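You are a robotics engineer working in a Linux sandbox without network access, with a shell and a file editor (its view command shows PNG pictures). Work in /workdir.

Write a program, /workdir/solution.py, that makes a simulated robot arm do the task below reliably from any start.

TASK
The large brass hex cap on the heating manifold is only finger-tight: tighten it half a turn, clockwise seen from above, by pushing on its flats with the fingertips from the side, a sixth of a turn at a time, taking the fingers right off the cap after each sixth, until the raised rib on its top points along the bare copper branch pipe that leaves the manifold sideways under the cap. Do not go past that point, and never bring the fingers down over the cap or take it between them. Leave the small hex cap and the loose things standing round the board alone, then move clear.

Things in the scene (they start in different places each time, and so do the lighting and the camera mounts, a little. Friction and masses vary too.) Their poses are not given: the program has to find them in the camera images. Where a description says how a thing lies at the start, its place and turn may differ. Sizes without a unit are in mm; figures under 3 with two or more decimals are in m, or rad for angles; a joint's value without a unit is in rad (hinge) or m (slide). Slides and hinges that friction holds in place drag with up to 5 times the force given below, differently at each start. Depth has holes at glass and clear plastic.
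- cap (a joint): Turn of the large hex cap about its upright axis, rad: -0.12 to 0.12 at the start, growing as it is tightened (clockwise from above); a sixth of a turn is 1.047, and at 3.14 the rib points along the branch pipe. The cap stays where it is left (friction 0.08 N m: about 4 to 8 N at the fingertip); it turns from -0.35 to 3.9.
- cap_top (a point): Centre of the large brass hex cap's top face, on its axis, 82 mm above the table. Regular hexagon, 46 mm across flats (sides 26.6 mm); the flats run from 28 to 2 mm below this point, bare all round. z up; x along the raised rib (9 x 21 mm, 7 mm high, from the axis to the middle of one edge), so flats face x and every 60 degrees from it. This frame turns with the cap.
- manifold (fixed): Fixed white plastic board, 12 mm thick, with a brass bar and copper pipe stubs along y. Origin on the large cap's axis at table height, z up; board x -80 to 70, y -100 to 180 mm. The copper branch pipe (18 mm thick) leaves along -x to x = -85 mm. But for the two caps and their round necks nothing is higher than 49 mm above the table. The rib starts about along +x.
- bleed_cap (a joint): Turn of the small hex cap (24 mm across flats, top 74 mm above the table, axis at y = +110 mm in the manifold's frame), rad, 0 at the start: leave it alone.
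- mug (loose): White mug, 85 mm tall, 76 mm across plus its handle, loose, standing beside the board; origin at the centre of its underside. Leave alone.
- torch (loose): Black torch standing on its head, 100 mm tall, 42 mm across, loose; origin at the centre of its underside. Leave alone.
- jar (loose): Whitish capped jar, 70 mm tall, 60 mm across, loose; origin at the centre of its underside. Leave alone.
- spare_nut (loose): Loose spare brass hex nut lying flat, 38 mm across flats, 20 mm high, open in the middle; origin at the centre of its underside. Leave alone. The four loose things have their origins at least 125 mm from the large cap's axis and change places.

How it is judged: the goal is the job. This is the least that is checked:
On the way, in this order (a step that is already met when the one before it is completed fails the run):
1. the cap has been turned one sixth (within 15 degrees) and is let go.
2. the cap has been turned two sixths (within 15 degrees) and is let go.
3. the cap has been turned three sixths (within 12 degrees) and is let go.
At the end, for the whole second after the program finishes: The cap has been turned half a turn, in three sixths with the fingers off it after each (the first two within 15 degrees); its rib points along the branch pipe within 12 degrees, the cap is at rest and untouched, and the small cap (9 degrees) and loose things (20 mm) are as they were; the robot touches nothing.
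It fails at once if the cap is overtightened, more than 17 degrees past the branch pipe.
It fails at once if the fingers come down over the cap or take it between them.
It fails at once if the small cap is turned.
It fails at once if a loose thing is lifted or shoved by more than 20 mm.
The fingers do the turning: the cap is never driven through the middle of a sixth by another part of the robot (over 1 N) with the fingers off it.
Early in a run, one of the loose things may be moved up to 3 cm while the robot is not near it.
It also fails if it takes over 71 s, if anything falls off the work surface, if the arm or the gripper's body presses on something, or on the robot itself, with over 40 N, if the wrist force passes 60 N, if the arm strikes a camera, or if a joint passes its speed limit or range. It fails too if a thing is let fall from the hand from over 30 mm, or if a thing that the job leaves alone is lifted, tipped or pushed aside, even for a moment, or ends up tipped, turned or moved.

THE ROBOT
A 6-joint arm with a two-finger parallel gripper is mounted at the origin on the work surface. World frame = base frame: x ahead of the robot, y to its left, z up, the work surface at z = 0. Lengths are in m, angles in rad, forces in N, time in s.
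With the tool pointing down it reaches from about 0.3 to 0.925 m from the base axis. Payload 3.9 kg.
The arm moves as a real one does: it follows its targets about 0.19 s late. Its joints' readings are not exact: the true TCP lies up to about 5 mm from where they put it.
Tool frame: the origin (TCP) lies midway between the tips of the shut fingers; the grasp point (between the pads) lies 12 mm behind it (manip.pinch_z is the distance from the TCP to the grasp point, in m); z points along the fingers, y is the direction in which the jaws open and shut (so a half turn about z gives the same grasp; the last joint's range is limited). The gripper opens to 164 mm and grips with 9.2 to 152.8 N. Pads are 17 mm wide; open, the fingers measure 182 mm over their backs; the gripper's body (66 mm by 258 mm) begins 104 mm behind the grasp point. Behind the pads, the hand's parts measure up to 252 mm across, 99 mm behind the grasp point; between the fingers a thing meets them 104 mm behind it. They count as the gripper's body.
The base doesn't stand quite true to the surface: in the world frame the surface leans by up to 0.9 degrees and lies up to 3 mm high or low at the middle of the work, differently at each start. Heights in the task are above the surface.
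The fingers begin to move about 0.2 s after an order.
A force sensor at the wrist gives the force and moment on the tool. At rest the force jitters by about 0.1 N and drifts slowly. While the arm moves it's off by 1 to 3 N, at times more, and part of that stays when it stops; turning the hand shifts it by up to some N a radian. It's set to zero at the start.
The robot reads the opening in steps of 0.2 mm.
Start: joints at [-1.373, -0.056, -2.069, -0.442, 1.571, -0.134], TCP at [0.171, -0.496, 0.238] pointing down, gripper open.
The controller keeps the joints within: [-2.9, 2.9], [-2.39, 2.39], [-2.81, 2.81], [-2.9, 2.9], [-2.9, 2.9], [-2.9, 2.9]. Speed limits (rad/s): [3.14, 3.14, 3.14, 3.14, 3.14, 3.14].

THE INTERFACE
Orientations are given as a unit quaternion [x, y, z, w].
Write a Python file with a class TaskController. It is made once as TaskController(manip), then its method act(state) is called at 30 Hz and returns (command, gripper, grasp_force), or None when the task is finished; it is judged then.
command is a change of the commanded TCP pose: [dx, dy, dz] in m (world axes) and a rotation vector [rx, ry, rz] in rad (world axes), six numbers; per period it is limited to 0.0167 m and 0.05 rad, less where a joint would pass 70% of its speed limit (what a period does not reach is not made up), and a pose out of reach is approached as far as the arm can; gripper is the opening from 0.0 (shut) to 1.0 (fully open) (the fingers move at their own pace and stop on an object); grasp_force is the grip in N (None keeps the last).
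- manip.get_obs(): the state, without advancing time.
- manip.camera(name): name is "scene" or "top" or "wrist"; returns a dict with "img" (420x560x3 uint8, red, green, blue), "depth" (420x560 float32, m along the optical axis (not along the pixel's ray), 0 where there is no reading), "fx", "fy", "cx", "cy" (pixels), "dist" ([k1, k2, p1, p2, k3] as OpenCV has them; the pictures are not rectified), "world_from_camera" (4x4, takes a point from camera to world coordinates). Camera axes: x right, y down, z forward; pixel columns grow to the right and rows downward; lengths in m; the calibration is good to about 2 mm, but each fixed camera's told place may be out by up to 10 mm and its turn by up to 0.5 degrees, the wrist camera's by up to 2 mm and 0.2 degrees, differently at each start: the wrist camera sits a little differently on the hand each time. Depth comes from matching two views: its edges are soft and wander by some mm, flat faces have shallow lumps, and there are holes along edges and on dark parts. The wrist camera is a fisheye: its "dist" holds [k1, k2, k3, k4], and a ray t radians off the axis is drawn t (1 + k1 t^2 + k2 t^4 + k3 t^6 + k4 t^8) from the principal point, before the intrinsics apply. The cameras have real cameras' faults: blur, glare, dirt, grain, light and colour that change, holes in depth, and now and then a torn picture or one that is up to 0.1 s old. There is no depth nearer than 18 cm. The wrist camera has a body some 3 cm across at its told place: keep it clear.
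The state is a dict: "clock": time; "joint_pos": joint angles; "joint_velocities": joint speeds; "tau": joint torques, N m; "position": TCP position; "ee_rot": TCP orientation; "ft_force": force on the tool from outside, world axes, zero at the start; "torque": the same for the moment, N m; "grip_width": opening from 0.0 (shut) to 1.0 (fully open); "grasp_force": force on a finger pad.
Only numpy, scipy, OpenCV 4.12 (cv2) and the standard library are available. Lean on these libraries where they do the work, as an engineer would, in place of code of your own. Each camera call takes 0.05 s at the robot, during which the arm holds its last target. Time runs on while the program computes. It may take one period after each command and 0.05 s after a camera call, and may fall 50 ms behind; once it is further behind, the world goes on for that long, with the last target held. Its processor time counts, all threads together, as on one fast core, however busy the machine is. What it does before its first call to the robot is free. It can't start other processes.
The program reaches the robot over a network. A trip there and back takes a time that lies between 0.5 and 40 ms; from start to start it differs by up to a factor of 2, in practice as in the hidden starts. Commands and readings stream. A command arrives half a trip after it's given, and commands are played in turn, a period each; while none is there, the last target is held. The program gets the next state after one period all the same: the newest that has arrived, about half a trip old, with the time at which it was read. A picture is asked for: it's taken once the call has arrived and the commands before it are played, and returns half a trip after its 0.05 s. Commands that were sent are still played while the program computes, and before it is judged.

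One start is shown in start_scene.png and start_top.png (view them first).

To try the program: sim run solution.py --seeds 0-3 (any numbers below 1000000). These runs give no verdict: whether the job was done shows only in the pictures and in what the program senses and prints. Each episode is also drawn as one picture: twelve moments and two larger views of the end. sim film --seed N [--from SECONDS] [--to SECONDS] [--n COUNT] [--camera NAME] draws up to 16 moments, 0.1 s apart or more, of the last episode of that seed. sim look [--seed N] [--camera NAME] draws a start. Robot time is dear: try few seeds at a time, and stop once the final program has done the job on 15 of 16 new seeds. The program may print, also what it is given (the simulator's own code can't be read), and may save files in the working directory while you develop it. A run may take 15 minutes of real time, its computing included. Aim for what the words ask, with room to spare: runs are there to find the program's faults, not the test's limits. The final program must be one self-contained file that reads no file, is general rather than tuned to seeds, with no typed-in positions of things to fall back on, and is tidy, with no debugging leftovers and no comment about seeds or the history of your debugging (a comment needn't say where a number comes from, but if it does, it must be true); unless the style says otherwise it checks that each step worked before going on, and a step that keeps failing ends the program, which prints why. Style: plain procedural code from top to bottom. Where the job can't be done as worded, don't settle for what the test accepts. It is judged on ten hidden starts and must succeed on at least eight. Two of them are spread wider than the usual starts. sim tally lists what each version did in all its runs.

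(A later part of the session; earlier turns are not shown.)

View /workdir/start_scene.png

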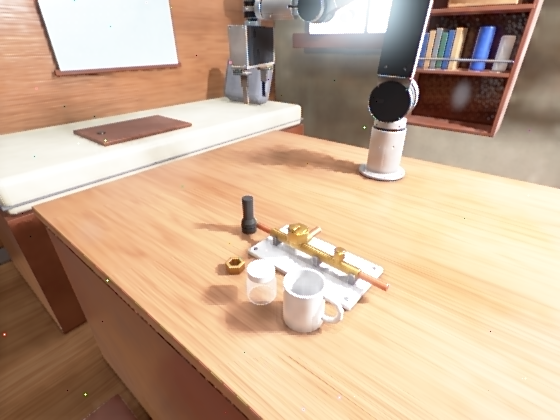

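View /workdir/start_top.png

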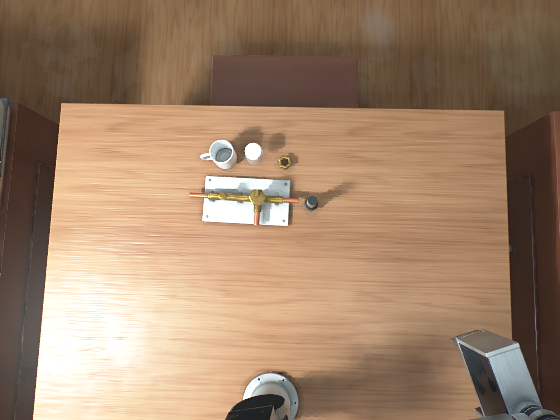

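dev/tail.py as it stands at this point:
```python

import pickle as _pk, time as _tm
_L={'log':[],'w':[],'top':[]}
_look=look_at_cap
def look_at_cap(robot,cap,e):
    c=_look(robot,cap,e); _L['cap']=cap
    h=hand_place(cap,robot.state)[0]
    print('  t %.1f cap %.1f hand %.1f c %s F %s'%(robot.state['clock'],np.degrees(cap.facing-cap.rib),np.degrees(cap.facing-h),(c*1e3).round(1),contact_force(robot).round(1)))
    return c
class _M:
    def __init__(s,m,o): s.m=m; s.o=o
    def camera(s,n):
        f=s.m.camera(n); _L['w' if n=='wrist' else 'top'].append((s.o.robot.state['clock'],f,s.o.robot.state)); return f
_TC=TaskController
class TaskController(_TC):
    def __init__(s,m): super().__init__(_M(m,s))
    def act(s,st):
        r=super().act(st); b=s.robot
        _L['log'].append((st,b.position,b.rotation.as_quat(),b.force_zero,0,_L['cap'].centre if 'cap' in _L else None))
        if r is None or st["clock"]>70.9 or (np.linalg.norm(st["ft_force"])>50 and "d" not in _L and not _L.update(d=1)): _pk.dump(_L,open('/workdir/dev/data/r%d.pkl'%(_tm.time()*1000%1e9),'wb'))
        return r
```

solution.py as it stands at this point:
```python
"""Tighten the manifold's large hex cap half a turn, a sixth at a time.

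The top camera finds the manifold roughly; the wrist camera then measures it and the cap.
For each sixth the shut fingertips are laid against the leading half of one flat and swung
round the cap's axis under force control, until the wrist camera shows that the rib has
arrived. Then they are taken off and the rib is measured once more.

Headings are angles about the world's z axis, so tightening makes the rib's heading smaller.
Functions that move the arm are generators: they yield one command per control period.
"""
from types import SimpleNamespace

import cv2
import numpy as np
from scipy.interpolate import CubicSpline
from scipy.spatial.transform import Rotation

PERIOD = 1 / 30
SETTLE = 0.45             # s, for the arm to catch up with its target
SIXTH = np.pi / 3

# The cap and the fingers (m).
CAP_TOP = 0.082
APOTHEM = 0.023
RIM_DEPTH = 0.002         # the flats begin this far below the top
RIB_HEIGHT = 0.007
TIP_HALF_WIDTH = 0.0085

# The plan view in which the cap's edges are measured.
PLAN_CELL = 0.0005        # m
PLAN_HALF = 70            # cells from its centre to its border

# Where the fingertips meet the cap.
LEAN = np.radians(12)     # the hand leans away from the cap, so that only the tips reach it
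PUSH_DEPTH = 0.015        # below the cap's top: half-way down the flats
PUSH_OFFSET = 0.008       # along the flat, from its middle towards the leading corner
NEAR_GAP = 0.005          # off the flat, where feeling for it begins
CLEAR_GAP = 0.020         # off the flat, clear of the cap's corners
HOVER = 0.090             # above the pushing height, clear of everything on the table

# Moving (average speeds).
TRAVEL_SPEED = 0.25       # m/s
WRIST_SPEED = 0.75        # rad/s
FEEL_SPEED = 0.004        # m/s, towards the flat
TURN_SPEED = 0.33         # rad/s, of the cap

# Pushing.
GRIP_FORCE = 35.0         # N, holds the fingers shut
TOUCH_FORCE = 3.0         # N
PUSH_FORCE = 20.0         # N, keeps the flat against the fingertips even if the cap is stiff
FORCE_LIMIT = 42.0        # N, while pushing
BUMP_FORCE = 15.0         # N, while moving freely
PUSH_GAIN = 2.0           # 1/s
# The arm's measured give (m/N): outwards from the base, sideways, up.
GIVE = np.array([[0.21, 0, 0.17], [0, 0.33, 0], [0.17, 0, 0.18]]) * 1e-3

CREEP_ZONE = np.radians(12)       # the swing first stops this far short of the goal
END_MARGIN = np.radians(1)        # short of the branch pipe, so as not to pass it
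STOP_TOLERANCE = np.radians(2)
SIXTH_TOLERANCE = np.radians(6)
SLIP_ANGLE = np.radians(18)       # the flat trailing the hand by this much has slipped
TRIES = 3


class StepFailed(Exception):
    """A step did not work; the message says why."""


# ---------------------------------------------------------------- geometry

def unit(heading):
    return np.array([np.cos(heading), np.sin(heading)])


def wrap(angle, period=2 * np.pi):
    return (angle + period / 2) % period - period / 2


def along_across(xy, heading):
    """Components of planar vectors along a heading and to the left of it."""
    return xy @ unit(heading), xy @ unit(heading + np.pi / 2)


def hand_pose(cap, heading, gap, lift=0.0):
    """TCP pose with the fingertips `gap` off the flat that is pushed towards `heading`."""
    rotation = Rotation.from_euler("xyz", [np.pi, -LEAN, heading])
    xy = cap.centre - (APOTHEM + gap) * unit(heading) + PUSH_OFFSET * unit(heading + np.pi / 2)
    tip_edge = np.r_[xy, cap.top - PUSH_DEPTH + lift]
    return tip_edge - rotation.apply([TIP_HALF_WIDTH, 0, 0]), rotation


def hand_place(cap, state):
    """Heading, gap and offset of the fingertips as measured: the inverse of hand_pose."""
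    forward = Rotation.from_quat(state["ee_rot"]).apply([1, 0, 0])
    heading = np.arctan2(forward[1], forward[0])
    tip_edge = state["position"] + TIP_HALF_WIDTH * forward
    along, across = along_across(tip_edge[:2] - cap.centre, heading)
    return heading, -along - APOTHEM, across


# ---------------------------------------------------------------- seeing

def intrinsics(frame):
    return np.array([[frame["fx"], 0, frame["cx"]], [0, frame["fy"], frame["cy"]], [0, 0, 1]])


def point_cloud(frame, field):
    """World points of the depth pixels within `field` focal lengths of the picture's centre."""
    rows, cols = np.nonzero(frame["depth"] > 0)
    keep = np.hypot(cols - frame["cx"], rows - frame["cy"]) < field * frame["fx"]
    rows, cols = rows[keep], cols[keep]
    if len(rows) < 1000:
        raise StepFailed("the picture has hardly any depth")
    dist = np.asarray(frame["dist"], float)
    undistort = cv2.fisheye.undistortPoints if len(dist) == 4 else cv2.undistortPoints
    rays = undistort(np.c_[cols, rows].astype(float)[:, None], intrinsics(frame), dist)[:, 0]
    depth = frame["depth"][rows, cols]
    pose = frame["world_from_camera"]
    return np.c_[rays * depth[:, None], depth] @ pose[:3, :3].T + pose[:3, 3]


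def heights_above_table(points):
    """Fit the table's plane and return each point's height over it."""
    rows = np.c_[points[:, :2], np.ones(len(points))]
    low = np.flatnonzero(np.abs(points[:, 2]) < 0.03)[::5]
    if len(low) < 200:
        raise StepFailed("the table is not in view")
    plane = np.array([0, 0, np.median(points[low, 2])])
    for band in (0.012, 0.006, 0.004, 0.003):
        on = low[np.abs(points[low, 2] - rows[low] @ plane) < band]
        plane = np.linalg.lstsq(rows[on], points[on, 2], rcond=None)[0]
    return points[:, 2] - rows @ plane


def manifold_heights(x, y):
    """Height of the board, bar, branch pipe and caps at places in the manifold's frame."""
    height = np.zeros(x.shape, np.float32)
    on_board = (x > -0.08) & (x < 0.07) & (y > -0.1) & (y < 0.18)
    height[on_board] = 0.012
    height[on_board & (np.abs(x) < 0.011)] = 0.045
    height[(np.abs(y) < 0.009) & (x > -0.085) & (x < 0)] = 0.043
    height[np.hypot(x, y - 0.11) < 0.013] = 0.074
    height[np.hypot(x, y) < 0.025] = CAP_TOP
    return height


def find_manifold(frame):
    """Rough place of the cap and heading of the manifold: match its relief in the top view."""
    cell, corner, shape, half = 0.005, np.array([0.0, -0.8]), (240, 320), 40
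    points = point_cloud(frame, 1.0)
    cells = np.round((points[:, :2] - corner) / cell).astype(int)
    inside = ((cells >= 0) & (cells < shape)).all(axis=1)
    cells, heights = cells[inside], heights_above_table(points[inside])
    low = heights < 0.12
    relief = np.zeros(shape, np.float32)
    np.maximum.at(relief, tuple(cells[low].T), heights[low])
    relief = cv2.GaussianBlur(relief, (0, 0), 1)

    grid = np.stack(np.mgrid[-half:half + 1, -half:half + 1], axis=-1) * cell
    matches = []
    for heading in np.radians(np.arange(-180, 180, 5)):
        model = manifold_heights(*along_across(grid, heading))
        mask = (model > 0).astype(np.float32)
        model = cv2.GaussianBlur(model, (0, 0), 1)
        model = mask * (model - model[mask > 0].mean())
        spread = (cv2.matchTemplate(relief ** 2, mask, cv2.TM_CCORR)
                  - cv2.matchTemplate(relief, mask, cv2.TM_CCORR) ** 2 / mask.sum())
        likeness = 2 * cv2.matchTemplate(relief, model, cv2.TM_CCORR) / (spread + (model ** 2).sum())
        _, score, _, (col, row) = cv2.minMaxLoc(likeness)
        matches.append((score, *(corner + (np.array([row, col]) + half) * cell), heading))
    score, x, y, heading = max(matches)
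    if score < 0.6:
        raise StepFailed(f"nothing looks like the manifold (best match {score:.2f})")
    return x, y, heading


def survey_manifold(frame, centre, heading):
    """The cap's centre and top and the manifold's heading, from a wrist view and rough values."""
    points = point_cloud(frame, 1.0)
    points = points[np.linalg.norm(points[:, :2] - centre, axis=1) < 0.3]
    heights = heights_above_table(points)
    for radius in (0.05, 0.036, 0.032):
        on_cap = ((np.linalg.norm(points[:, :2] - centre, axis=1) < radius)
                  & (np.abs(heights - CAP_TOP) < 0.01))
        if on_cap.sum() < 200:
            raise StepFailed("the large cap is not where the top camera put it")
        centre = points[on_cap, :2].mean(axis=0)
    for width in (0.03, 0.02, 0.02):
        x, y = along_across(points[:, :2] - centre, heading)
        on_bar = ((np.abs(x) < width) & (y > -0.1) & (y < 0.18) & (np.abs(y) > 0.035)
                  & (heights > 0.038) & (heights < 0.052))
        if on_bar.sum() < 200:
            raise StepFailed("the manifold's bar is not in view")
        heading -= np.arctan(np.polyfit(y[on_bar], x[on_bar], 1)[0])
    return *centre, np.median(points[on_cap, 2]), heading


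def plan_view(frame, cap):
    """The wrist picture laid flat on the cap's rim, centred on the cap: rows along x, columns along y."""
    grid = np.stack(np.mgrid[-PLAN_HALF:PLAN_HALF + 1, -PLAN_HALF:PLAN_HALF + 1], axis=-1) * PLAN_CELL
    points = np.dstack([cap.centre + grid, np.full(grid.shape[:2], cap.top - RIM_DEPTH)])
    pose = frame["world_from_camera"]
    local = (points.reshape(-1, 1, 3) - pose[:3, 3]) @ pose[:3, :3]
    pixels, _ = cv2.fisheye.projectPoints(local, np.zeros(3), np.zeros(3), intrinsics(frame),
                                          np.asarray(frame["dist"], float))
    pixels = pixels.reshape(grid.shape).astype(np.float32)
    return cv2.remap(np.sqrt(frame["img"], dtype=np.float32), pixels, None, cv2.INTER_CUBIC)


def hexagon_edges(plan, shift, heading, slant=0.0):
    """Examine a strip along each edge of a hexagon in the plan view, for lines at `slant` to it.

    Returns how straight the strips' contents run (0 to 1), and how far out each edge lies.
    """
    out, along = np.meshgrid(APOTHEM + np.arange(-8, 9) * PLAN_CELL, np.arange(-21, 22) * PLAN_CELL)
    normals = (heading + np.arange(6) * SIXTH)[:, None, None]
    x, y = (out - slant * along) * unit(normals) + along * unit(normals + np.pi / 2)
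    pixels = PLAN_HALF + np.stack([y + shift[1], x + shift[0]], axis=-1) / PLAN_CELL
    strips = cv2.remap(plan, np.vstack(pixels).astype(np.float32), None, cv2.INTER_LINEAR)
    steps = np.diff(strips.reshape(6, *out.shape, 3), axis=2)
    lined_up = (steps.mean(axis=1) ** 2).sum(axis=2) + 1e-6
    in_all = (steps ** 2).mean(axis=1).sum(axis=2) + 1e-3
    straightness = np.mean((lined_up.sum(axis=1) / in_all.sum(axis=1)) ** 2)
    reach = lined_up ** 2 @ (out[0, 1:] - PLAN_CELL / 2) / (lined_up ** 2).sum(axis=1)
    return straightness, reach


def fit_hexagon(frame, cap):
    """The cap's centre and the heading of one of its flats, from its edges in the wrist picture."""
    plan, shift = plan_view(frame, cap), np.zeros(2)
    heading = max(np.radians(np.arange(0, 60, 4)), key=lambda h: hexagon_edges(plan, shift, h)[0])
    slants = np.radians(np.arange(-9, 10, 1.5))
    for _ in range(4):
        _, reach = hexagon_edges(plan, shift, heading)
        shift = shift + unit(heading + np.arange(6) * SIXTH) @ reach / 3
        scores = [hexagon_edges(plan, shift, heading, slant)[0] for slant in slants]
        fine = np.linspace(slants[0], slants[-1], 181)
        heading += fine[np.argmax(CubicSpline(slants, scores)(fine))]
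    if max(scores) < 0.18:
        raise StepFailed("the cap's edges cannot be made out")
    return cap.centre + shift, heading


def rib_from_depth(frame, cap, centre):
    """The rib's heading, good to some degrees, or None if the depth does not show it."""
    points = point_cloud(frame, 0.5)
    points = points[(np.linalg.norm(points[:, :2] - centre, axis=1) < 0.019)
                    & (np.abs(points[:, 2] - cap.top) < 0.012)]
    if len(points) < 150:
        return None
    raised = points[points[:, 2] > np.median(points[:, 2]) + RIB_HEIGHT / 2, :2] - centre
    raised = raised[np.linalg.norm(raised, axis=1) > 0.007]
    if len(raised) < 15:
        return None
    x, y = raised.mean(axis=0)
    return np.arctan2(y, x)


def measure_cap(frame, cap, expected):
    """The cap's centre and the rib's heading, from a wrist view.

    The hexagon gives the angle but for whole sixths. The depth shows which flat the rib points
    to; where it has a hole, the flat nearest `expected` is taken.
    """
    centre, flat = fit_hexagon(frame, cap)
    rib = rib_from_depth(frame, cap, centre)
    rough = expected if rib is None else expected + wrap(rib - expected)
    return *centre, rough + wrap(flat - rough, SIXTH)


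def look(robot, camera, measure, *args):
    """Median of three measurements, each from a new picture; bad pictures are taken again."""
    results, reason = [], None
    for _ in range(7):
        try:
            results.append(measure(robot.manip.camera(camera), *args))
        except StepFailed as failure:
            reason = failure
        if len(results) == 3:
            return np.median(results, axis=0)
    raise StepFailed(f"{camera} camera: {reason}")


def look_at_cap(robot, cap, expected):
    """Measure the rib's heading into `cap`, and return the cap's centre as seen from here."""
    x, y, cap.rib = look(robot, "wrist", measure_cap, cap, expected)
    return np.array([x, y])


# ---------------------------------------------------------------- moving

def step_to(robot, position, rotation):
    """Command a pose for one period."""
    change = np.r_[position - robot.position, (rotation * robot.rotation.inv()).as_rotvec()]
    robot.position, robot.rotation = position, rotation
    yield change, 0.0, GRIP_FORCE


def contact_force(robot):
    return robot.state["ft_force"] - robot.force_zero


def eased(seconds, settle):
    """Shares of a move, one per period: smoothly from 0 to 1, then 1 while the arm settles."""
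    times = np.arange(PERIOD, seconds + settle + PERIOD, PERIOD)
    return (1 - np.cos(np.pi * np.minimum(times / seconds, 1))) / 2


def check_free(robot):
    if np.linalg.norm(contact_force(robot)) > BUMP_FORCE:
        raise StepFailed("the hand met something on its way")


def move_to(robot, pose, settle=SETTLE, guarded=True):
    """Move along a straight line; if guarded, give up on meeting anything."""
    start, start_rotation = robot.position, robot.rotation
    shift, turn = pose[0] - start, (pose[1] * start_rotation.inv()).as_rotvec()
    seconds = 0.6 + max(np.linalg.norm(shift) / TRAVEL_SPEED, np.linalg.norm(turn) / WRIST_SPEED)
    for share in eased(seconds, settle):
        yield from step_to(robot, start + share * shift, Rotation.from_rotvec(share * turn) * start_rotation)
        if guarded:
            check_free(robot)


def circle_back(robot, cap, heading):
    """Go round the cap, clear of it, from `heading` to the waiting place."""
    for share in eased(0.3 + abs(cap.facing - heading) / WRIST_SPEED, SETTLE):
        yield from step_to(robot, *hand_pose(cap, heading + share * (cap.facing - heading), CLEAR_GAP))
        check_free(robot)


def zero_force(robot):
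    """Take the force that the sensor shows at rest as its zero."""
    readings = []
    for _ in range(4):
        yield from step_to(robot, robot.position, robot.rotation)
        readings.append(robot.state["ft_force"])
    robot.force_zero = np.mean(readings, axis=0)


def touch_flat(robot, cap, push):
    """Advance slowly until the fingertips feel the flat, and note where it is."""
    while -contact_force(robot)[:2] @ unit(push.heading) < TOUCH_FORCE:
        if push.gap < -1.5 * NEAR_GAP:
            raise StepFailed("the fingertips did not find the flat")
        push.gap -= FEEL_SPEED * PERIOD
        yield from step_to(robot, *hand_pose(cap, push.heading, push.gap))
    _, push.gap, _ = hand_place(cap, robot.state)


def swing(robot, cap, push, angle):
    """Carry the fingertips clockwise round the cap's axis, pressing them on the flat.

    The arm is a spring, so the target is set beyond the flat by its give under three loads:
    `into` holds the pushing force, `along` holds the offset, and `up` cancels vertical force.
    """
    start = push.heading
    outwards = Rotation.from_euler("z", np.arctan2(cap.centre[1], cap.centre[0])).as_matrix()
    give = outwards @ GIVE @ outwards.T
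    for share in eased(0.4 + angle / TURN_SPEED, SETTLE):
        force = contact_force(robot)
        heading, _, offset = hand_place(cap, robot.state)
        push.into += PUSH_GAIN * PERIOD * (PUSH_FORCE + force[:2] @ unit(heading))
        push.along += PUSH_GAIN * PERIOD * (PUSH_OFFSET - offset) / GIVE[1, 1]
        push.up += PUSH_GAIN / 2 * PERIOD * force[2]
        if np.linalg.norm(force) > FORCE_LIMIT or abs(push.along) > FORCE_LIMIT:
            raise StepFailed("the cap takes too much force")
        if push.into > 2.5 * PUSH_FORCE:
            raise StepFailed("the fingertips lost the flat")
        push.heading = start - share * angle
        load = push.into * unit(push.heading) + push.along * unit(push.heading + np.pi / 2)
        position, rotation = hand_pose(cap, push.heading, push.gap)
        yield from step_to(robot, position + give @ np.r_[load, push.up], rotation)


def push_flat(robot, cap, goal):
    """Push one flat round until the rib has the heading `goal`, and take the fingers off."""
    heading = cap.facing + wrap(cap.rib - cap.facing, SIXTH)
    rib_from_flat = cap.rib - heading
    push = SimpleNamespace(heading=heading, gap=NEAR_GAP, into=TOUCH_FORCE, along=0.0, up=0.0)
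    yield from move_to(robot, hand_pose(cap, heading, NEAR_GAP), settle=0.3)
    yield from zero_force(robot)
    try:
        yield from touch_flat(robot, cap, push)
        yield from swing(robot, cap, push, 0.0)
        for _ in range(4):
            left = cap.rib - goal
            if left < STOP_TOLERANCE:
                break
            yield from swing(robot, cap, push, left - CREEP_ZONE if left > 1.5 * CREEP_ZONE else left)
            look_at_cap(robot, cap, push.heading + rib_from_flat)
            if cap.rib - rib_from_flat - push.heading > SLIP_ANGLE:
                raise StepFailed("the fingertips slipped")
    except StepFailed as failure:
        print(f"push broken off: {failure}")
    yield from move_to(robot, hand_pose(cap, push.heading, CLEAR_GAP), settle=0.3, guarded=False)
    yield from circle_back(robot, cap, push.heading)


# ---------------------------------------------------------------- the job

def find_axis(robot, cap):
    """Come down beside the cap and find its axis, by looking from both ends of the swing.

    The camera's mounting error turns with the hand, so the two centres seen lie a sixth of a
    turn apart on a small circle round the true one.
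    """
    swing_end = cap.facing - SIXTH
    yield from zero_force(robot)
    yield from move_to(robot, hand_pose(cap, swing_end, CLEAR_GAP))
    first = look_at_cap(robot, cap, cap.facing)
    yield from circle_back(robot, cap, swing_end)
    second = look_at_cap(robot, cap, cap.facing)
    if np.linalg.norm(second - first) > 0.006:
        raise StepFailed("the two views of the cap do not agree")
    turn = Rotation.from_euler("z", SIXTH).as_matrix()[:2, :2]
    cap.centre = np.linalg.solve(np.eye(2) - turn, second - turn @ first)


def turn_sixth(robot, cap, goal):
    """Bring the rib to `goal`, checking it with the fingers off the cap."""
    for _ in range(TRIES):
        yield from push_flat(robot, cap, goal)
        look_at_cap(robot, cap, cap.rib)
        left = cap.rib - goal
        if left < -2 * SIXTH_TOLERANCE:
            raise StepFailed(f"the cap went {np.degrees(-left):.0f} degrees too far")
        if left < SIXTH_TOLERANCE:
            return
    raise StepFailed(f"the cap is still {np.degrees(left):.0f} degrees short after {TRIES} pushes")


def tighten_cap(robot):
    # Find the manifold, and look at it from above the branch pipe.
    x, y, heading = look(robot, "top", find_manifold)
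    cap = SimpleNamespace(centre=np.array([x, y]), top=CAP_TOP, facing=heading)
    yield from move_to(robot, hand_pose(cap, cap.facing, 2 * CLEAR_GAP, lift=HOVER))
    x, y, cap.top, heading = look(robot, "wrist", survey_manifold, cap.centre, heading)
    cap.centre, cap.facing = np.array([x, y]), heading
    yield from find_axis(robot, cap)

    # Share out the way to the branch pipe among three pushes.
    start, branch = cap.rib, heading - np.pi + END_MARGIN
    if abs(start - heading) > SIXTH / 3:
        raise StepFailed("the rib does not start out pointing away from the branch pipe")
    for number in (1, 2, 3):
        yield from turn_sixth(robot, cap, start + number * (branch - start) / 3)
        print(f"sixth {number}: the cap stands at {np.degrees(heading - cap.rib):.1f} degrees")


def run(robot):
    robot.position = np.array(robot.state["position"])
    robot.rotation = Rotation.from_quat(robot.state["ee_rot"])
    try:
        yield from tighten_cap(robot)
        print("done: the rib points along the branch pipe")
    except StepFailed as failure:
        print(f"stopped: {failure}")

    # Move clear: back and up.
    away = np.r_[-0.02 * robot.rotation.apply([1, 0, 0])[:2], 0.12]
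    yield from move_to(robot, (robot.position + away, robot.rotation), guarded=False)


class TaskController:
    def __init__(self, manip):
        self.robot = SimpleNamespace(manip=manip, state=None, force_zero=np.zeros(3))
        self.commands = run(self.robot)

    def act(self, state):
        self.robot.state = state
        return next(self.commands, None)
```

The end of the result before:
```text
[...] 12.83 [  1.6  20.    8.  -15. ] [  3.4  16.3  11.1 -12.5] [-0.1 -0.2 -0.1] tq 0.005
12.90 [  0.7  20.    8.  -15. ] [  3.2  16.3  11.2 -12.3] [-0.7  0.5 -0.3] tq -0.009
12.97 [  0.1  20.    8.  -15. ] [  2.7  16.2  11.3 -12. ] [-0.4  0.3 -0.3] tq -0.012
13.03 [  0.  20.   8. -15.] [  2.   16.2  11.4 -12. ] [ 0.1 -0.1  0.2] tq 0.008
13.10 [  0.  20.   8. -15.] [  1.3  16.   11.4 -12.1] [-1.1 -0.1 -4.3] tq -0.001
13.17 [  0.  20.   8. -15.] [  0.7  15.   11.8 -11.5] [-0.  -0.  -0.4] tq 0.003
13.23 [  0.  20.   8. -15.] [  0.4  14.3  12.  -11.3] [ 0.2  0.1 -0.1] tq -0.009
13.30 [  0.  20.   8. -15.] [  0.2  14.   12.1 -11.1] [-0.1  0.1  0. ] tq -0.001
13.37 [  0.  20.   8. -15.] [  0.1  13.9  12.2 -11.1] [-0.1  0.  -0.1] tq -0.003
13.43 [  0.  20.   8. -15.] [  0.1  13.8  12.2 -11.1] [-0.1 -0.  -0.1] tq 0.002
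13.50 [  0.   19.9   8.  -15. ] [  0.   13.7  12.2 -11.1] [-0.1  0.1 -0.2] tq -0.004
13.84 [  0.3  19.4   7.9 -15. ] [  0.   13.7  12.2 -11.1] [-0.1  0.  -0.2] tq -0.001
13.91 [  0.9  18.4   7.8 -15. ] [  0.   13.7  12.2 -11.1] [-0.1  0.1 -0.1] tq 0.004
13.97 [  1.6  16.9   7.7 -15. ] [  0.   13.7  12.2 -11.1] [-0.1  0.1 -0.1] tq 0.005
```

```bash
cd /workdir; python3 - <<'E'
import pickle,glob,os,numpy as np
np.set_printoptions(suppress=True,linewidth=160)
fs=sorted(glob.glob('dev/data/r*'),key=os.path.getmtime)
for fn in fs:
    D=pickle.load(open(fn,'rb')); Q=np.array([l[0]['joint_pos'] for l in D['log']]); print(D['cap'].centre.round(3),round(D['cap'].facing,2),Q.min(0).round(2),Q.max(0).round(2))
D=pickle.load(open(fs[-1],'rb'))
for l in D['log'][:330:8]: print('%.1f'%l[0]['clock'],l[0]['joint_pos'].round(3),((l[0]['position']-l[1])*1e3).round(1))
E
```

```text
[0.648 0.056] -0.34 [-1.37 -0.34 -2.5  -1.37  1.36 -0.13] [ 0.15  0.52 -1.96 -0.44  1.59  1.53]
[ 0.547 -0.095] -0.47 [-1.37 -0.29 -2.57 -1.56  1.36 -0.14] [-0.09  0.38 -2.07 -0.44  1.6   1.39]
[ 0.615 -0.065] -0.41 [-1.37 -0.24 -2.46 -1.45  1.36 -0.13] [-0.03  0.46 -2.07 -0.44  1.59  1.46]
[ 0.558 -0.141] -0.12 [-1.37 -0.23 -2.54 -1.52  1.4  -0.34] [-0.2   0.37 -2.07 -0.44  1.64  0.96]
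[0.465 0.176] 0.29 [-1.37 -0.74 -2.75 -1.71  1.39 -0.36] [ 0.43  0.33 -2.07 -0.42  1.65  1.02]
[0.464 0.178] 0.29 [-1.37 -0.74 -2.75 -1.71  1.37 -0.36] [ 0.44  0.33 -2.07 -0.42  1.65  1.19]
[ 0.482 -0.083] -0.04 [-1.37 -0.4  -2.78 -1.72  1.4  -0.41] [-0.11  0.31 -2.07 -0.44  1.66  0.96]
[ 0.474 -0.006] 0.19 [-1.37 -0.5  -2.81 -1.76  1.41 -0.46] [ 0.04  0.32 -2.07 -0.44  1.67  0.89]
[0.436 0.076] -0.31 [-1.37 -0.77 -2.81 -1.64  1.36 -0.18] [ 0.28  0.22 -2.07 -0.44  1.61  1.63]
[0.436 0.076] -0.31 [-1.37 -0.77 -2.81 -1.64  1.36 -0.18] [ 0.28  0.22 -2.07 -0.44  1.61  1.63]
0.0 [-1.373 -0.056 -2.069 -0.441  1.571 -0.134] [-0.1 -0.2  0. ]
0.9 [-1.373 -0.058 -2.07  -0.442  1.571 -0.134] [ -3.9 -13.    2.3]
1.2 [-1.359 -0.09  -2.11  -0.454  1.574 -0.144] [ -9.5 -31.1   4.7]
1.5 [-1.326 -0.163 -2.192 -0.474  1.58  -0.162] [-14.4 -47.9   7.2]
1.7 [-1.267 -0.275 -2.305 -0.491  1.59  -0.179] [-18.4 -61.7   9.4]
2.0 [-1.172 -0.42  -2.429 -0.494  1.6   -0.182] [-20.7 -71.4  11.3]
2.3 [-1.026 -0.581 -2.542 -0.473  1.605 -0.146] [-21.6 -75.7  11.9]
2.5 [-0.813 -0.719 -2.631 -0.456  1.601 -0.05 ] [-20.6 -74.6  11.5]
2.8 [-0.544 -0.774 -2.696 -0.493  1.578  0.102] [-19.1 -68.5   9.9]
3.1 [-0.27  -0.719 -2.736 -0.613  1.543  0.268] [-16.  -57.7   8.8]
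3.3 [-0.048 -0.59  -2.752 -0.768  1.508  0.4  ] [-12.  -42.5   6.9]
3.6 [ 0.099 -0.465 -2.75  -0.893  1.482  0.481] [ -8.2 -24.3   3.1]
3.9 [ 0.173 -0.391 -2.741 -0.96   1.468  0.52 ] [-2.4 -5.8  0.8]
4.1 [ 0.189 -0.372 -2.737 -0.974  1.464  0.529] [-0.3 -0.6  0.3]
4.7 [ 0.19  -0.371 -2.736 -0.976  1.463  0.53 ] [-0.  -0.2  0.4]
5.0 [ 0.192 -0.366 -2.736 -0.979  1.462  0.537] [-3.9 -1.3  4.6]
5.2 [ 0.203 -0.32  -2.73  -1.01   1.449  0.612] [-9.6 -3.  10.7]
5.5 [ 0.226 -0.226 -2.711 -1.064  1.423  0.775] [-13.8  -4.2  15.2]
5.8 [ 0.249 -0.11  -2.673 -1.106  1.395  0.993] [-15.4  -4.6  17. ]
6.0 [ 0.265 -0.001 -2.619 -1.117  1.374  1.225] [-14.2  -4.2  15.7]
6.3 [ 0.273  0.085 -2.562 -1.107  1.363  1.428] [-10.   -3.   11.8]
6.5 [ 0.275  0.141 -2.519 -1.09   1.361  1.569] [-4.3 -1.4  5.6]
6.8 [ 0.275  0.163 -2.5   -1.081  1.361  1.628] [-0.3 -0.2  0.9]
7.1 [ 0.275  0.165 -2.498 -1.079  1.361  1.635] [ 0.1 -0.1  0.4]
7.6 [ 0.275  0.165 -2.499 -1.081  1.361  1.628] [4.3 0.3 0.6]
7.9 [ 0.276  0.163 -2.53  -1.127  1.361  1.54 ] [ 8.8  1.8 -0. ]
8.2 [ 0.274  0.161 -2.594 -1.23   1.365  1.348] [11.   5.2 -0. ]
8.4 [ 0.255  0.168 -2.678 -1.374  1.385  1.081] [10.1  7.9  0.4]
8.7 [ 0.217  0.192 -2.756 -1.524  1.419  0.797] [6.6 7.7 0.4]
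9.0 [ 0.176  0.214 -2.803 -1.621  1.455  0.572] [3.9 4.6 1. ]
9.2 [ 0.156  0.213 -2.808 -1.635  1.473  0.47 ] [6.  2.4 2.8]
9.5 [ 0.152  0.212 -2.808 -1.637  1.476  0.456] [6.8 2.1 3.6]
10.0 [ 0.152  0.212 -2.808 -1.637  1.476  0.455] [1.9 3.1 3.7]
10.3 [ 0.149  0.213 -2.807 -1.621  1.473  0.475] [-9.6  2.7 -0.7]
10.6 [ 0.145  0.217 -2.779 -1.601  1.468  0.5  ] [0.4 1.8 1.4]
10.8 [ 0.145  0.219 -2.771 -1.596  1.467  0.507] [3.8 1.6 2.2]
11.1 [ 0.144  0.219 -2.77  -1.596  1.467  0.507] [3.7 1.9 2.4]
11.4 [ 0.143  0.219 -2.768 -1.595  1.467  0.507] [3.5 1.9 2.4]
11.6 [ 0.14   0.22  -2.764 -1.591  1.471  0.503] [0.4 5.  1. ]
11.9 [ 0.136  0.219 -2.761 -1.586  1.479  0.497] [7.9 3.  1.4]
12.2 [ 0.143  0.214 -2.772 -1.593  1.466  0.507] [15.1 -3.4  2.7]
12.4 [ 0.16   0.206 -2.794 -1.606  1.464  0.523] [7.3 0.2 2.5]
```

```bash
cd /workdir; cat > dev/kin.py <<'E'
import pickle,glob,os,numpy as np,sys
sys.path.insert(0,'.')
from scipy.spatial.transform import Rotation as R
from scipy.optimize import least_squares
np.set_printoptions(suppress=True,linewidth=160,precision=4)
def fk(q,p,sg=(1,1)):
    q=np.atleast_2d(q); E=lambda a,x:R.from_euler(a,x)
    R1=E('z',q[:,0]); pit=q[:,1]-q[:,2]+q[:,3]
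    R2=R1*E('y',q[:,1]); R3=R1*E('y',q[:,1]-q[:,2]); R4=R1*E('y',pit)
    R5=R4*E('z',sg[0]*(q[:,4]-np.pi/2)); R6=R5*E('x',sg[1]*q[:,5])*E('y',np.pi/2)*E('z',np.pi)
    P=R1.apply([p[0],p[1],p[2]])+R2.apply([0,0,p[3]])+R3.apply([0,0,p[4]])+R4.apply([0,0,p[5]])+R5.apply([p[6],0,0])
    return P,R6
if __name__=='__main__':
    L=[l[0] for fn in glob.glob('dev/data/r*') for l in pickle.load(open(fn,'rb'))['log'][:400:10]]
    Q=np.array([s['joint_pos'] for s in L]);P=np.array([s['position'] for s in L]);O=R.from_quat([s['ee_rot'] for s in L])
    for sg in((1,1),(1,-1),(-1,1),(-1,-1)):
        r=least_squares(lambda p:(fk(Q,p,sg)[0]-P).ravel(),np.zeros(7)); d=(fk(Q,r.x,sg)[1].inv()*O).as_rotvec()
        print(sg,r.x,r.fun.std(),np.abs(d).max(0))
E
python3 dev/kin.py
```

```text
(1, 1) [0.     0.0702 0.2735 0.423  0.3556 0.2226 0.3053] 1.0755888054674988e-16 [0. 0. 0.]
(1, -1) [0.     0.0702 0.2735 0.423  0.3556 0.2226 0.3053] 1.0755888054674988e-16 [0.     0.     3.0989]
(-1, 1) [ 0.2289  0.063  -0.1761  0.4008  0.2853  0.0902 -0.1345] 0.015999128715018966 [0.2124 0.4199 0.    ]
(-1, -1) [ 0.2289  0.063  -0.1761  0.4008  0.2853  0.0902 -0.1345] 0.015999128715018966 [0.6463 0.     3.0317]
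```

```bash
cd /workdir; cat > dev/map.py <<'E'
import sys; sys.path.insert(0,'dev')
from kin import *
import solution as S
from types import SimpleNamespace as N
p=[0,.0702,.2735,.423,.3556,.2226,.3053]
def ik(pose,q0):
    def f(q):
        P,O=fk(q,p); return np.r_[P[0]-pose[0],.2*(O[0]*pose[1].inv()).as_rotvec()]
    r=least_squares(f,q0); return r.x,np.abs(r.fun).max()
if __name__=='__main__':
  for lean in (12,8):
    S.LEAN=np.radians(lean); print('lean',lean,' cols r; entry q3min/q6max')
    for h in (0,-20,-30,-45,-60,-75,-90):
        row=[]
        for r in (.34,.37,.40,.44,.5,.75,.8):
            cap=N(centre=np.array([r,0]),top=.082); H=np.radians(h); Q=[]
            for hh,g,l in((H,.03,.09),(H,.02,0),(H-1.15,.02,0)):
                q,e=ik(S.hand_pose(cap,hh,g,l),np.array([0,.2,-2.4,-1.2,1.57,-hh])); Q.append(q if e<1e-4 else q*np.nan)
            Q=np.array(Q); row.append('%.2f/%.2f'%(Q[:,2].min(),Q[:,5].max()))
        print('%4d'%h,'  '.join(row))
E
python3 dev/map.py
```

```text
lean 12  cols r; entry q3min/q6max
   0 nan/nan  nan/nan  -3.06/1.25  -2.92/1.24  -2.74/1.22  -2.03/1.20  -1.87/1.19
 -20 nan/nan  nan/nan  -3.01/1.61  -2.88/1.60  -2.71/1.59  -1.99/1.56  -1.83/1.55
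 -30 nan/nan  -3.07/1.79  -2.96/1.78  -2.84/1.77  -2.68/1.76  -1.96/1.73  -1.80/1.73
 -45 -3.05/2.03  -2.96/2.03  -2.88/2.02  -2.77/2.01  -2.61/2.01  -1.89/1.99  -1.72/1.98
 -60 -2.93/2.25  -2.86/2.25  -2.78/2.25  -2.68/2.24  -2.53/2.24  -1.80/2.23  -1.63/2.23
 -75 -2.83/2.46  -2.76/2.46  -2.69/2.46  -2.59/2.46  -2.44/2.46  -1.70/2.47  -1.52/2.47
 -90 -2.74/2.66  -2.67/2.67  -2.60/2.67  -2.50/2.67  -2.34/2.68  -1.58/2.69  -1.40/2.70
lean 8  cols r; entry q3min/q6max
   0 nan/nan  -3.03/1.20  -2.95/1.20  -2.84/1.19  -2.68/1.19  -1.96/1.17  -1.80/1.17
 -20 -3.09/1.57  -3.00/1.56  -2.92/1.56  -2.81/1.55  -2.65/1.55  -1.93/1.53  -1.77/1.53
 -30 -3.05/1.74  -2.97/1.73  -2.89/1.73  -2.78/1.72  -2.62/1.72  -1.90/1.70  -1.74/1.70
 -45 -2.98/1.98  -2.90/1.97  -2.83/1.97  -2.72/1.97  -2.57/1.97  -1.84/1.96  -1.68/1.96
 -60 -2.90/2.20  -2.83/2.20  -2.76/2.20  -2.66/2.20  -2.50/2.20  -1.77/2.20  -1.60/2.20
 -75 -2.83/2.42  -2.76/2.43  -2.69/2.43  -2.59/2.43  -2.43/2.43  -1.68/2.44  -1.51/2.44
 -90 -2.76/2.63  -2.69/2.64  -2.61/2.64  -2.51/2.65  -2.36/2.66  -1.59/2.68  -1.41/2.68
```

```bash
cd /workdir; cat > dev/comp.py <<'E'
import sys; sys.path.insert(0,'dev')
from map import *
from scipy.optimize import nnls
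def jac(q):
    return ((fk(q+1e-6*np.eye(6),p)[0]-fk(q,p)[0])/1e-6).T
fs=sorted(glob.glob('dev/data/r*'),key=os.path.getmtime)[:-3]
AA=[];BB=[]
for fn in fs:
    L=pickle.load(open(fn,'rb'))['log']; A=[];B=[]
    for i in range(20,len(L),3):
        st=L[i][0]; F=st['ft_force']-L[i][3]
        if np.linalg.norm(F)>15 and np.linalg.norm(L[i][1]-L[i-10][1])<.0006:
            J=jac(st['joint_pos']); A.append(J*(J.T@F)); B.append(st['position']-L[i-6][1]-[0,0,.0003])
    A=np.vstack(A);B=np.hstack(B); c,r=nnls(A[:,:5],B); print(c*1e3,r/len(B)**.5*1e3); AA.append(A);BB.append(B)
c,r=nnls(np.vstack(AA)[:,:5],np.hstack(BB)); print('all',c*1e3,r/len(np.hstack(BB))**.5*1e3)
c=np.r_[c,0]
for r in(.38,.45,.55,.65,.75):
  for h in(0,-60,-120,90):
    cap=N(centre=np.array([r,0]),top=.082); H=np.radians(h)
    q,e=ik(S.hand_pose(cap,H,0),np.array([0,.2,-2.4,-1.2,1.57,-H])); J=jac(q); C=J*c@J.T
    G=S.GIVE.copy(); G2=G.copy(); G2[1,1]*=(r/.65)**2
    print(r,h,(C*1e3)[np.triu_indices(3)].round(2),np.sort(np.linalg.eigvals(np.linalg.solve(C,G)).real).round(1),np.sort(np.linalg.eigvals(np.linalg.solve(C,G2)).real).round(1))
E
python3 dev/comp.py
```

```text
[0.2931 0.0475 0.4845 0.2325 2.1682] 0.141659302555944
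[0.     0.     0.     3.1558 3.0956] 0.1947446313424179
[0.1712 0.1852 0.2439 1.1974 2.614 ] 0.09917399493552435
[0.     0.1327 0.     3.3176 3.786 ] 0.10160356851111108
[0.     0.     0.3159 1.887  3.3392] 0.08398285576467121
[0.     0.     0.2626 2.1546 3.3083] 0.08810898354889644
[0.     0.     0.195  2.1492 2.6774] 0.12105134012181806
all [0.1637 0.142  0.2706 1.845  2.7361] 0.3137655385000851
0.38 0 [ 0.21  0.01  0.16  0.27 -0.02  0.17] [0.7 1.  1.5] [0.4 0.9 1.1]
0.38 -60 [ 0.25  0.    0.19  0.27 -0.04  0.17] [0.8 1.  3.1] [0.4 0.8 2.6]
0.38 -120 [ 0.31 -0.01  0.19  0.27 -0.04  0.13] [0.5 1.1 5.1] [0.4 0.6 4.6]
0.38 90 [ 0.29 -0.02  0.19  0.28 -0.04  0.13] [0.6 1.1 7.3] [0.4 0.6 6.9]
0.45 0 [ 0.22  0.    0.19  0.28 -0.02  0.19] [0.9 1.  1.6] [0.5 0.9 1.4]
0.45 -60 [ 0.25  0.    0.2   0.28 -0.04  0.18] [0.8 0.9 2.7] [0.5 0.8 2.3]
0.45 -120 [ 0.3  -0.01  0.19  0.28 -0.04  0.14] [0.6 1.  3.3] [0.5 0.6 3. ]
0.45 90 [ 0.29 -0.01  0.2   0.28 -0.02  0.15] [0.6 1.1 4. ] [0.6 0.6 3.9]
0.55 0 [ 0.22  0.    0.2   0.3  -0.02  0.22] [0.8 1.  1.8] [0.7 0.9 1.7]
0.55 -60 [ 0.25  0.    0.21  0.29 -0.04  0.21] [0.8 0.9 2.2] [0.7 0.8 2. ]
0.55 -120 [ 0.3  -0.01  0.2   0.3  -0.04  0.17] [0.6 0.9 2. ] [0.6 0.7 1.9]
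0.55 90 [ 0.29 -0.01  0.2   0.3  -0.01  0.17] [0.7 1.1 2.1] [0.7 0.8 2.1]
0.65 0 [ 0.22  0.    0.21  0.32 -0.02  0.25] [0.7 1.  1.8] [0.7 1.  1.8]
0.65 -60 [ 0.24  0.    0.22  0.31 -0.04  0.24] [0.7 0.9 1.8] [0.7 0.9 1.8]
0.65 -120 [ 0.29 -0.01  0.2   0.32 -0.04  0.19] [0.6 0.8 1.4] [0.6 0.8 1.4]
0.65 90 [ 0.28 -0.    0.21  0.31 -0.    0.2 ] [0.7 1.1 1.3] [0.7 1.1 1.3]
0.75 0 [ 0.21  0.    0.22  0.34 -0.02  0.28] [0.6 1.  1.9] [0.6 1.3 2. ]
0.75 -60 [ 0.23  0.    0.22  0.34 -0.04  0.27] [0.6 1.  1.5] [0.6 1.1 1.8]
0.75 -120 [ 0.27 -0.01  0.2   0.34 -0.04  0.22] [0.6 0.8 1.1] [0.6 0.8 1.4]
0.75 90 [0.26 0.   0.22 0.33 0.   0.23] [0.8 0.9 1. ] [0.8 0.9 1.3]
```

```bash
cd /workdir; cp solution.py dev/v_before_reach.py; python3 - <<'E'
s=open('solution.py').read()
s=s.replace("# The plan view in which",'''# The arm (m, rad), from its joint and TCP readings.
SHOULDER_HEIGHT, SHOULDER_OFFSET = 0.2735, 0.0702
UPPER_ARM, FOREARM, WRIST_LINK, HAND_LENGTH = 0.423, 0.3556, 0.2226, 0.3053
ELBOW_LIMIT, ROLL_LIMIT = 2.81, 2.9
JOINT_ROOM = 0.12         # wanted between a joint and its limit

# The plan view in which''')
s=s.replace("HOVER = 0.090             # above the pushing height, clear of everything on the table","HOVER = 0.170             # above the pushing height, for travel and for the first look")
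s=s.replace("SETTLE = 0.45 ","ARM_LAG = 0.25            # s, from a command to the reading that shows it\nSETTLE = 0.45 ")
s=s.replace('"""Heading, gap and offset of the fingertips as measured: the inverse of hand_pose."""','"""Heading of the hand and its offset along the flat, as measured."""')
s=s.replace('''    along, across = along_across(tip_edge[:2] - cap.centre, heading)
    return heading, -along - APOTHEM, across
''','''    return heading, along_across(tip_edge[:2] - cap.centre, heading)[1]


def joint_room(position, rotation):
    """How far the elbow and the last joint are from their limits at a TCP pose (rad)."""
    wrist = position - rotation.apply([0, 0, HAND_LENGTH])
    reach = np.sqrt(wrist[0] ** 2 + wrist[1] ** 2 - SHOULDER_OFFSET ** 2)
    arm_heading = bearing(wrist) - np.arctan2(SHOULDER_OFFSET, reach)
    roll, pitch, _ = (about_z(-arm_heading) * rotation).as_euler("zyx")[::-1][[2, 1, 0]]
    return 0
''')
a=s.index("def joint_room"); b=s.index("# ---------------------------------------------------------------- seeing")
s=s[:a]+'''def joint_room(position, rotation):
    """How far the elbow and the last joint stay from their limits at a TCP pose, whichever is less."""
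    wrist = position - rotation.apply([0, 0, HAND_LENGTH])
    reach = np.sqrt(wrist[0] ** 2 + wrist[1] ** 2 - SHOULDER_OFFSET ** 2)
    in_arm_plane = about_z(np.arctan2(SHOULDER_OFFSET, reach) - bearing(wrist)) * rotation
    forward, pointing = in_arm_plane.apply([[1, 0, 0], [0, 0, 1]])
    pitch = np.arctan2(pointing[0], -pointing[2])
    span = np.hypot(reach - WRIST_LINK * np.cos(pitch),
                    wrist[2] - WRIST_LINK * np.sin(pitch) - SHOULDER_HEIGHT)
    elbow = np.arccos(np.clip((span ** 2 - UPPER_ARM ** 2 - FOREARM ** 2) / (2 * UPPER_ARM * FOREARM), -1, 1))
    return min(ELBOW_LIMIT - elbow, ROLL_LIMIT - abs(bearing(forward)))


def choose_side(cap, heading):
    """Sixths from the manifold's heading to the direction in which each push begins.

    The side nearest the branch pipe is taken, among those that leave the joints room.
    """
    def room(side):
        swept = heading + side * SIXTH + np.radians([10, -10, -30, -50, -70])
        return min(JOINT_ROOM, *(joint_room(*hand_pose(cap, h, CLEAR_GAP)) for h in swept))

    side = max((0, -1, 1, 2, -2, 3), key=room)
    if room(side) < 0:
        raise StepFailed("the arm cannot reach round the cap")
    return side


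'''+s[b:]
s=s.replace('''def wrap(''','''def bearing(vector):
    return np.arctan2(vector[1], vector[0])


def about_z(angle):
    return Rotation.from_euler("z", angle)


def wrap(''')
s=s.replace("    heading = np.arctan2(forward[1], forward[0])\n","    heading = bearing(forward)\n")
s=s.replace("    x, y = raised.mean(axis=0)\n    return np.arctan2(y, x)","    return bearing(raised.mean(axis=0))")
s=s.replace('Rotation.from_euler("z", np.arctan2(cap.centre[1], cap.centre[0]))','about_z(bearing(cap.centre))').replace('Rotation.from_euler("z", SIXTH)','about_z(SIXTH)')
s=s.replace("heading, _, offset = hand_place","heading, offset = hand_place")
s=s.replace("    _, push.gap, _ = hand_place(cap, robot.state)\n","    push.gap += FEEL_SPEED * ARM_LAG\n")
s=s.replace("on_cap.sum() < 200","on_cap.sum() < 120")
a=s.index("def move_to"); b=s.index("def circle_back")
s=s[:a]+'''def move_to(robot, pose, settle=SETTLE, guarded=True):
    """Move to a pose, keeping round the base; if guarded, give up on meeting anything or falling short."""
    first, last = bearing(robot.position), bearing(pose[0])
    start, start_rotation = about_z(-first).apply(robot.position), about_z(-first) * robot.rotation
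    shift = about_z(-last).apply(pose[0]) - start
    turn = (about_z(-last) * pose[1] * start_rotation.inv()).as_rotvec()
    distance = np.hypot(np.linalg.norm(shift), (last - first) * max(start[0], start[0] + shift[0]))
    angle = np.linalg.norm(turn + [0, 0, last - first])
    for share in eased(0.6 + max(distance / TRAVEL_SPEED, angle / WRIST_SPEED), settle):
        base = about_z(first + share * (last - first))
        yield from step_to(robot, base.apply(start + share * shift),
                           base * Rotation.from_rotvec(share * turn) * start_rotation)
        if guarded:
            check_free(robot)
    if guarded and np.linalg.norm(robot.state["position"] - robot.position) > 0.003:
        raise StepFailed("the hand did not get where it was sent")


'''+s[b:]
s=s.replace("hand_pose(cap, heading, NEAR_GAP), settle=0.3)","hand_pose(cap, heading, NEAR_GAP))")
s=s.replace('''    # Find the manifold, and look at it from above the branch pipe.
''','''    # Find the manifold, choose the side to work from, and take a closer look from high up.
''')
s=s.replace("top=CAP_TOP, facing=heading)\n","top=CAP_TOP)\n    side = choose_side(cap, heading)\n    cap.facing = heading + side * SIXTH\n")
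s=s.replace("np.array([x, y]), heading\n    yield from find_axis(robot, cap)","np.array([x, y]), heading + side * SIXTH\n    yield from find_axis(robot, cap, heading)")
s=s.replace("def find_axis(robot, cap):","def find_axis(robot, cap, rib):").replace("look_at_cap(robot, cap, cap.facing)","look_at_cap(robot, cap, rib)")
open('solution.py','w').write(s)
E
sed -i 's/h=hand_place(cap,robot.state)\[0\]/h=hand_place(cap,robot.state)[0]/' dev/tail.py
cat > dev/chk.py <<'E'
import sys; sys.path.insert(0,'dev')
from map import *
for r,h in((.44,0),(.44,-1),(.5,2),(.6,-2.4)):
    cap=N(centre=np.array([r,.1]),top=.082); ps=S.hand_pose(cap,h,.02); q,e=ik(ps,np.array([0,.2,-2.4,-1.2,1.57,-h])); print(q,min(2.81+q[2],2.9-abs(q[5])),S.joint_room(*ps))
for r in(.34,.36,.38,.40,.43,.46,.5,.55,.8):
    row=[]
    for y in range(-70,51,10):
        try: row.append('%2d'%S.choose_side(N(centre=np.array([r,0]),top=.082),np.radians(y)))
        except S.StepFailed: row.append(' x')
    print(r,*row)
c=np.array([0.1637,0.142,0.2706,1.845,2.7361,0])*1e-3
for r in(.38,.45,.55):
  for h in(0,-60,-120,90):
    H=np.radians(h); q,e=ik(S.hand_pose(N(centre=np.array([r,0]),top=.082),H,0),np.array([0,.2,-2.4,-1.2,1.57,-H]))
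    J=((fk(q+1e-6*np.eye(6),p)[0]-fk(q,p)[0])/1e-6).T; C=J*c@J.T+1.3e-5*np.eye(3)
    print(r,h,np.sort(np.linalg.eigvals(np.linalg.solve(C,S.GIVE)@np.diag([1,1,.5])).real).round(1))
E
python3 dev/chk.py
```

```text
[ 0.1143  0.3364 -2.8672 -1.8409  1.5471  0.1118] -0.05715591862775282 -0.05715591862775504
[ 0.3188  0.2084 -2.5935 -1.284   1.3681  1.3134] 0.21654149380072507 0.2165414938603849
[-0.1445  0.2679 -2.2666 -0.8488  1.7463 -2.1546] 0.5434306282853671 0.5434306282853911
[ 0.1449  0.5455 -1.7387 -0.5393  1.4537  2.5551] 0.3448728284630458 0.35510027686042944
0.34  x  x  x -1 -1  x  x  x  x -2 -2  x  x
0.36  x  x  x -1 -1  x  x  x  x -2 -2  x  x
0.38  x  x  x -1 -1 -1  x  x  x -2 -2 -2  x
0.4  0  x  3 -1 -1 -1 -1  x  2 -2 -2 -2 -2
0.43  0  0  3 -1 -1 -1 -1 -1  2 -2 -2 -2 -2
0.46  0  0  3  3 -1 -1 -1 -1  2  2 -2 -2 -2
0.5  0  0  0  0 -1 -1 -1 -1 -1 -1 -2 -2  1
0.55  0  0  0  0  0  0  0  0  0  0  0  0  0
0.8  0  0  0  0  0  0  0  0  0  0  0  0  0
0.38 0 [0.4 0.8 1.2]
0.38 -60 [0.6 0.6 1.4]
0.38 -120 [0.5 0.5 1.4]
0.38 90 [0.6 0.6 1.3]
0.45 0 [0.4 0.8 1.2]
0.45 -60 [0.6 0.6 1.3]
0.45 -120 [0.5 0.5 1.3]
0.45 90 [0.6 0.6 1.2]
0.55 0 [0.3 1.  1.2]
0.55 -60 [0.4 0.8 1.3]
0.55 -120 [0.5 0.5 1.2]
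0.55 90 [0.5 0.5 1.1]
```

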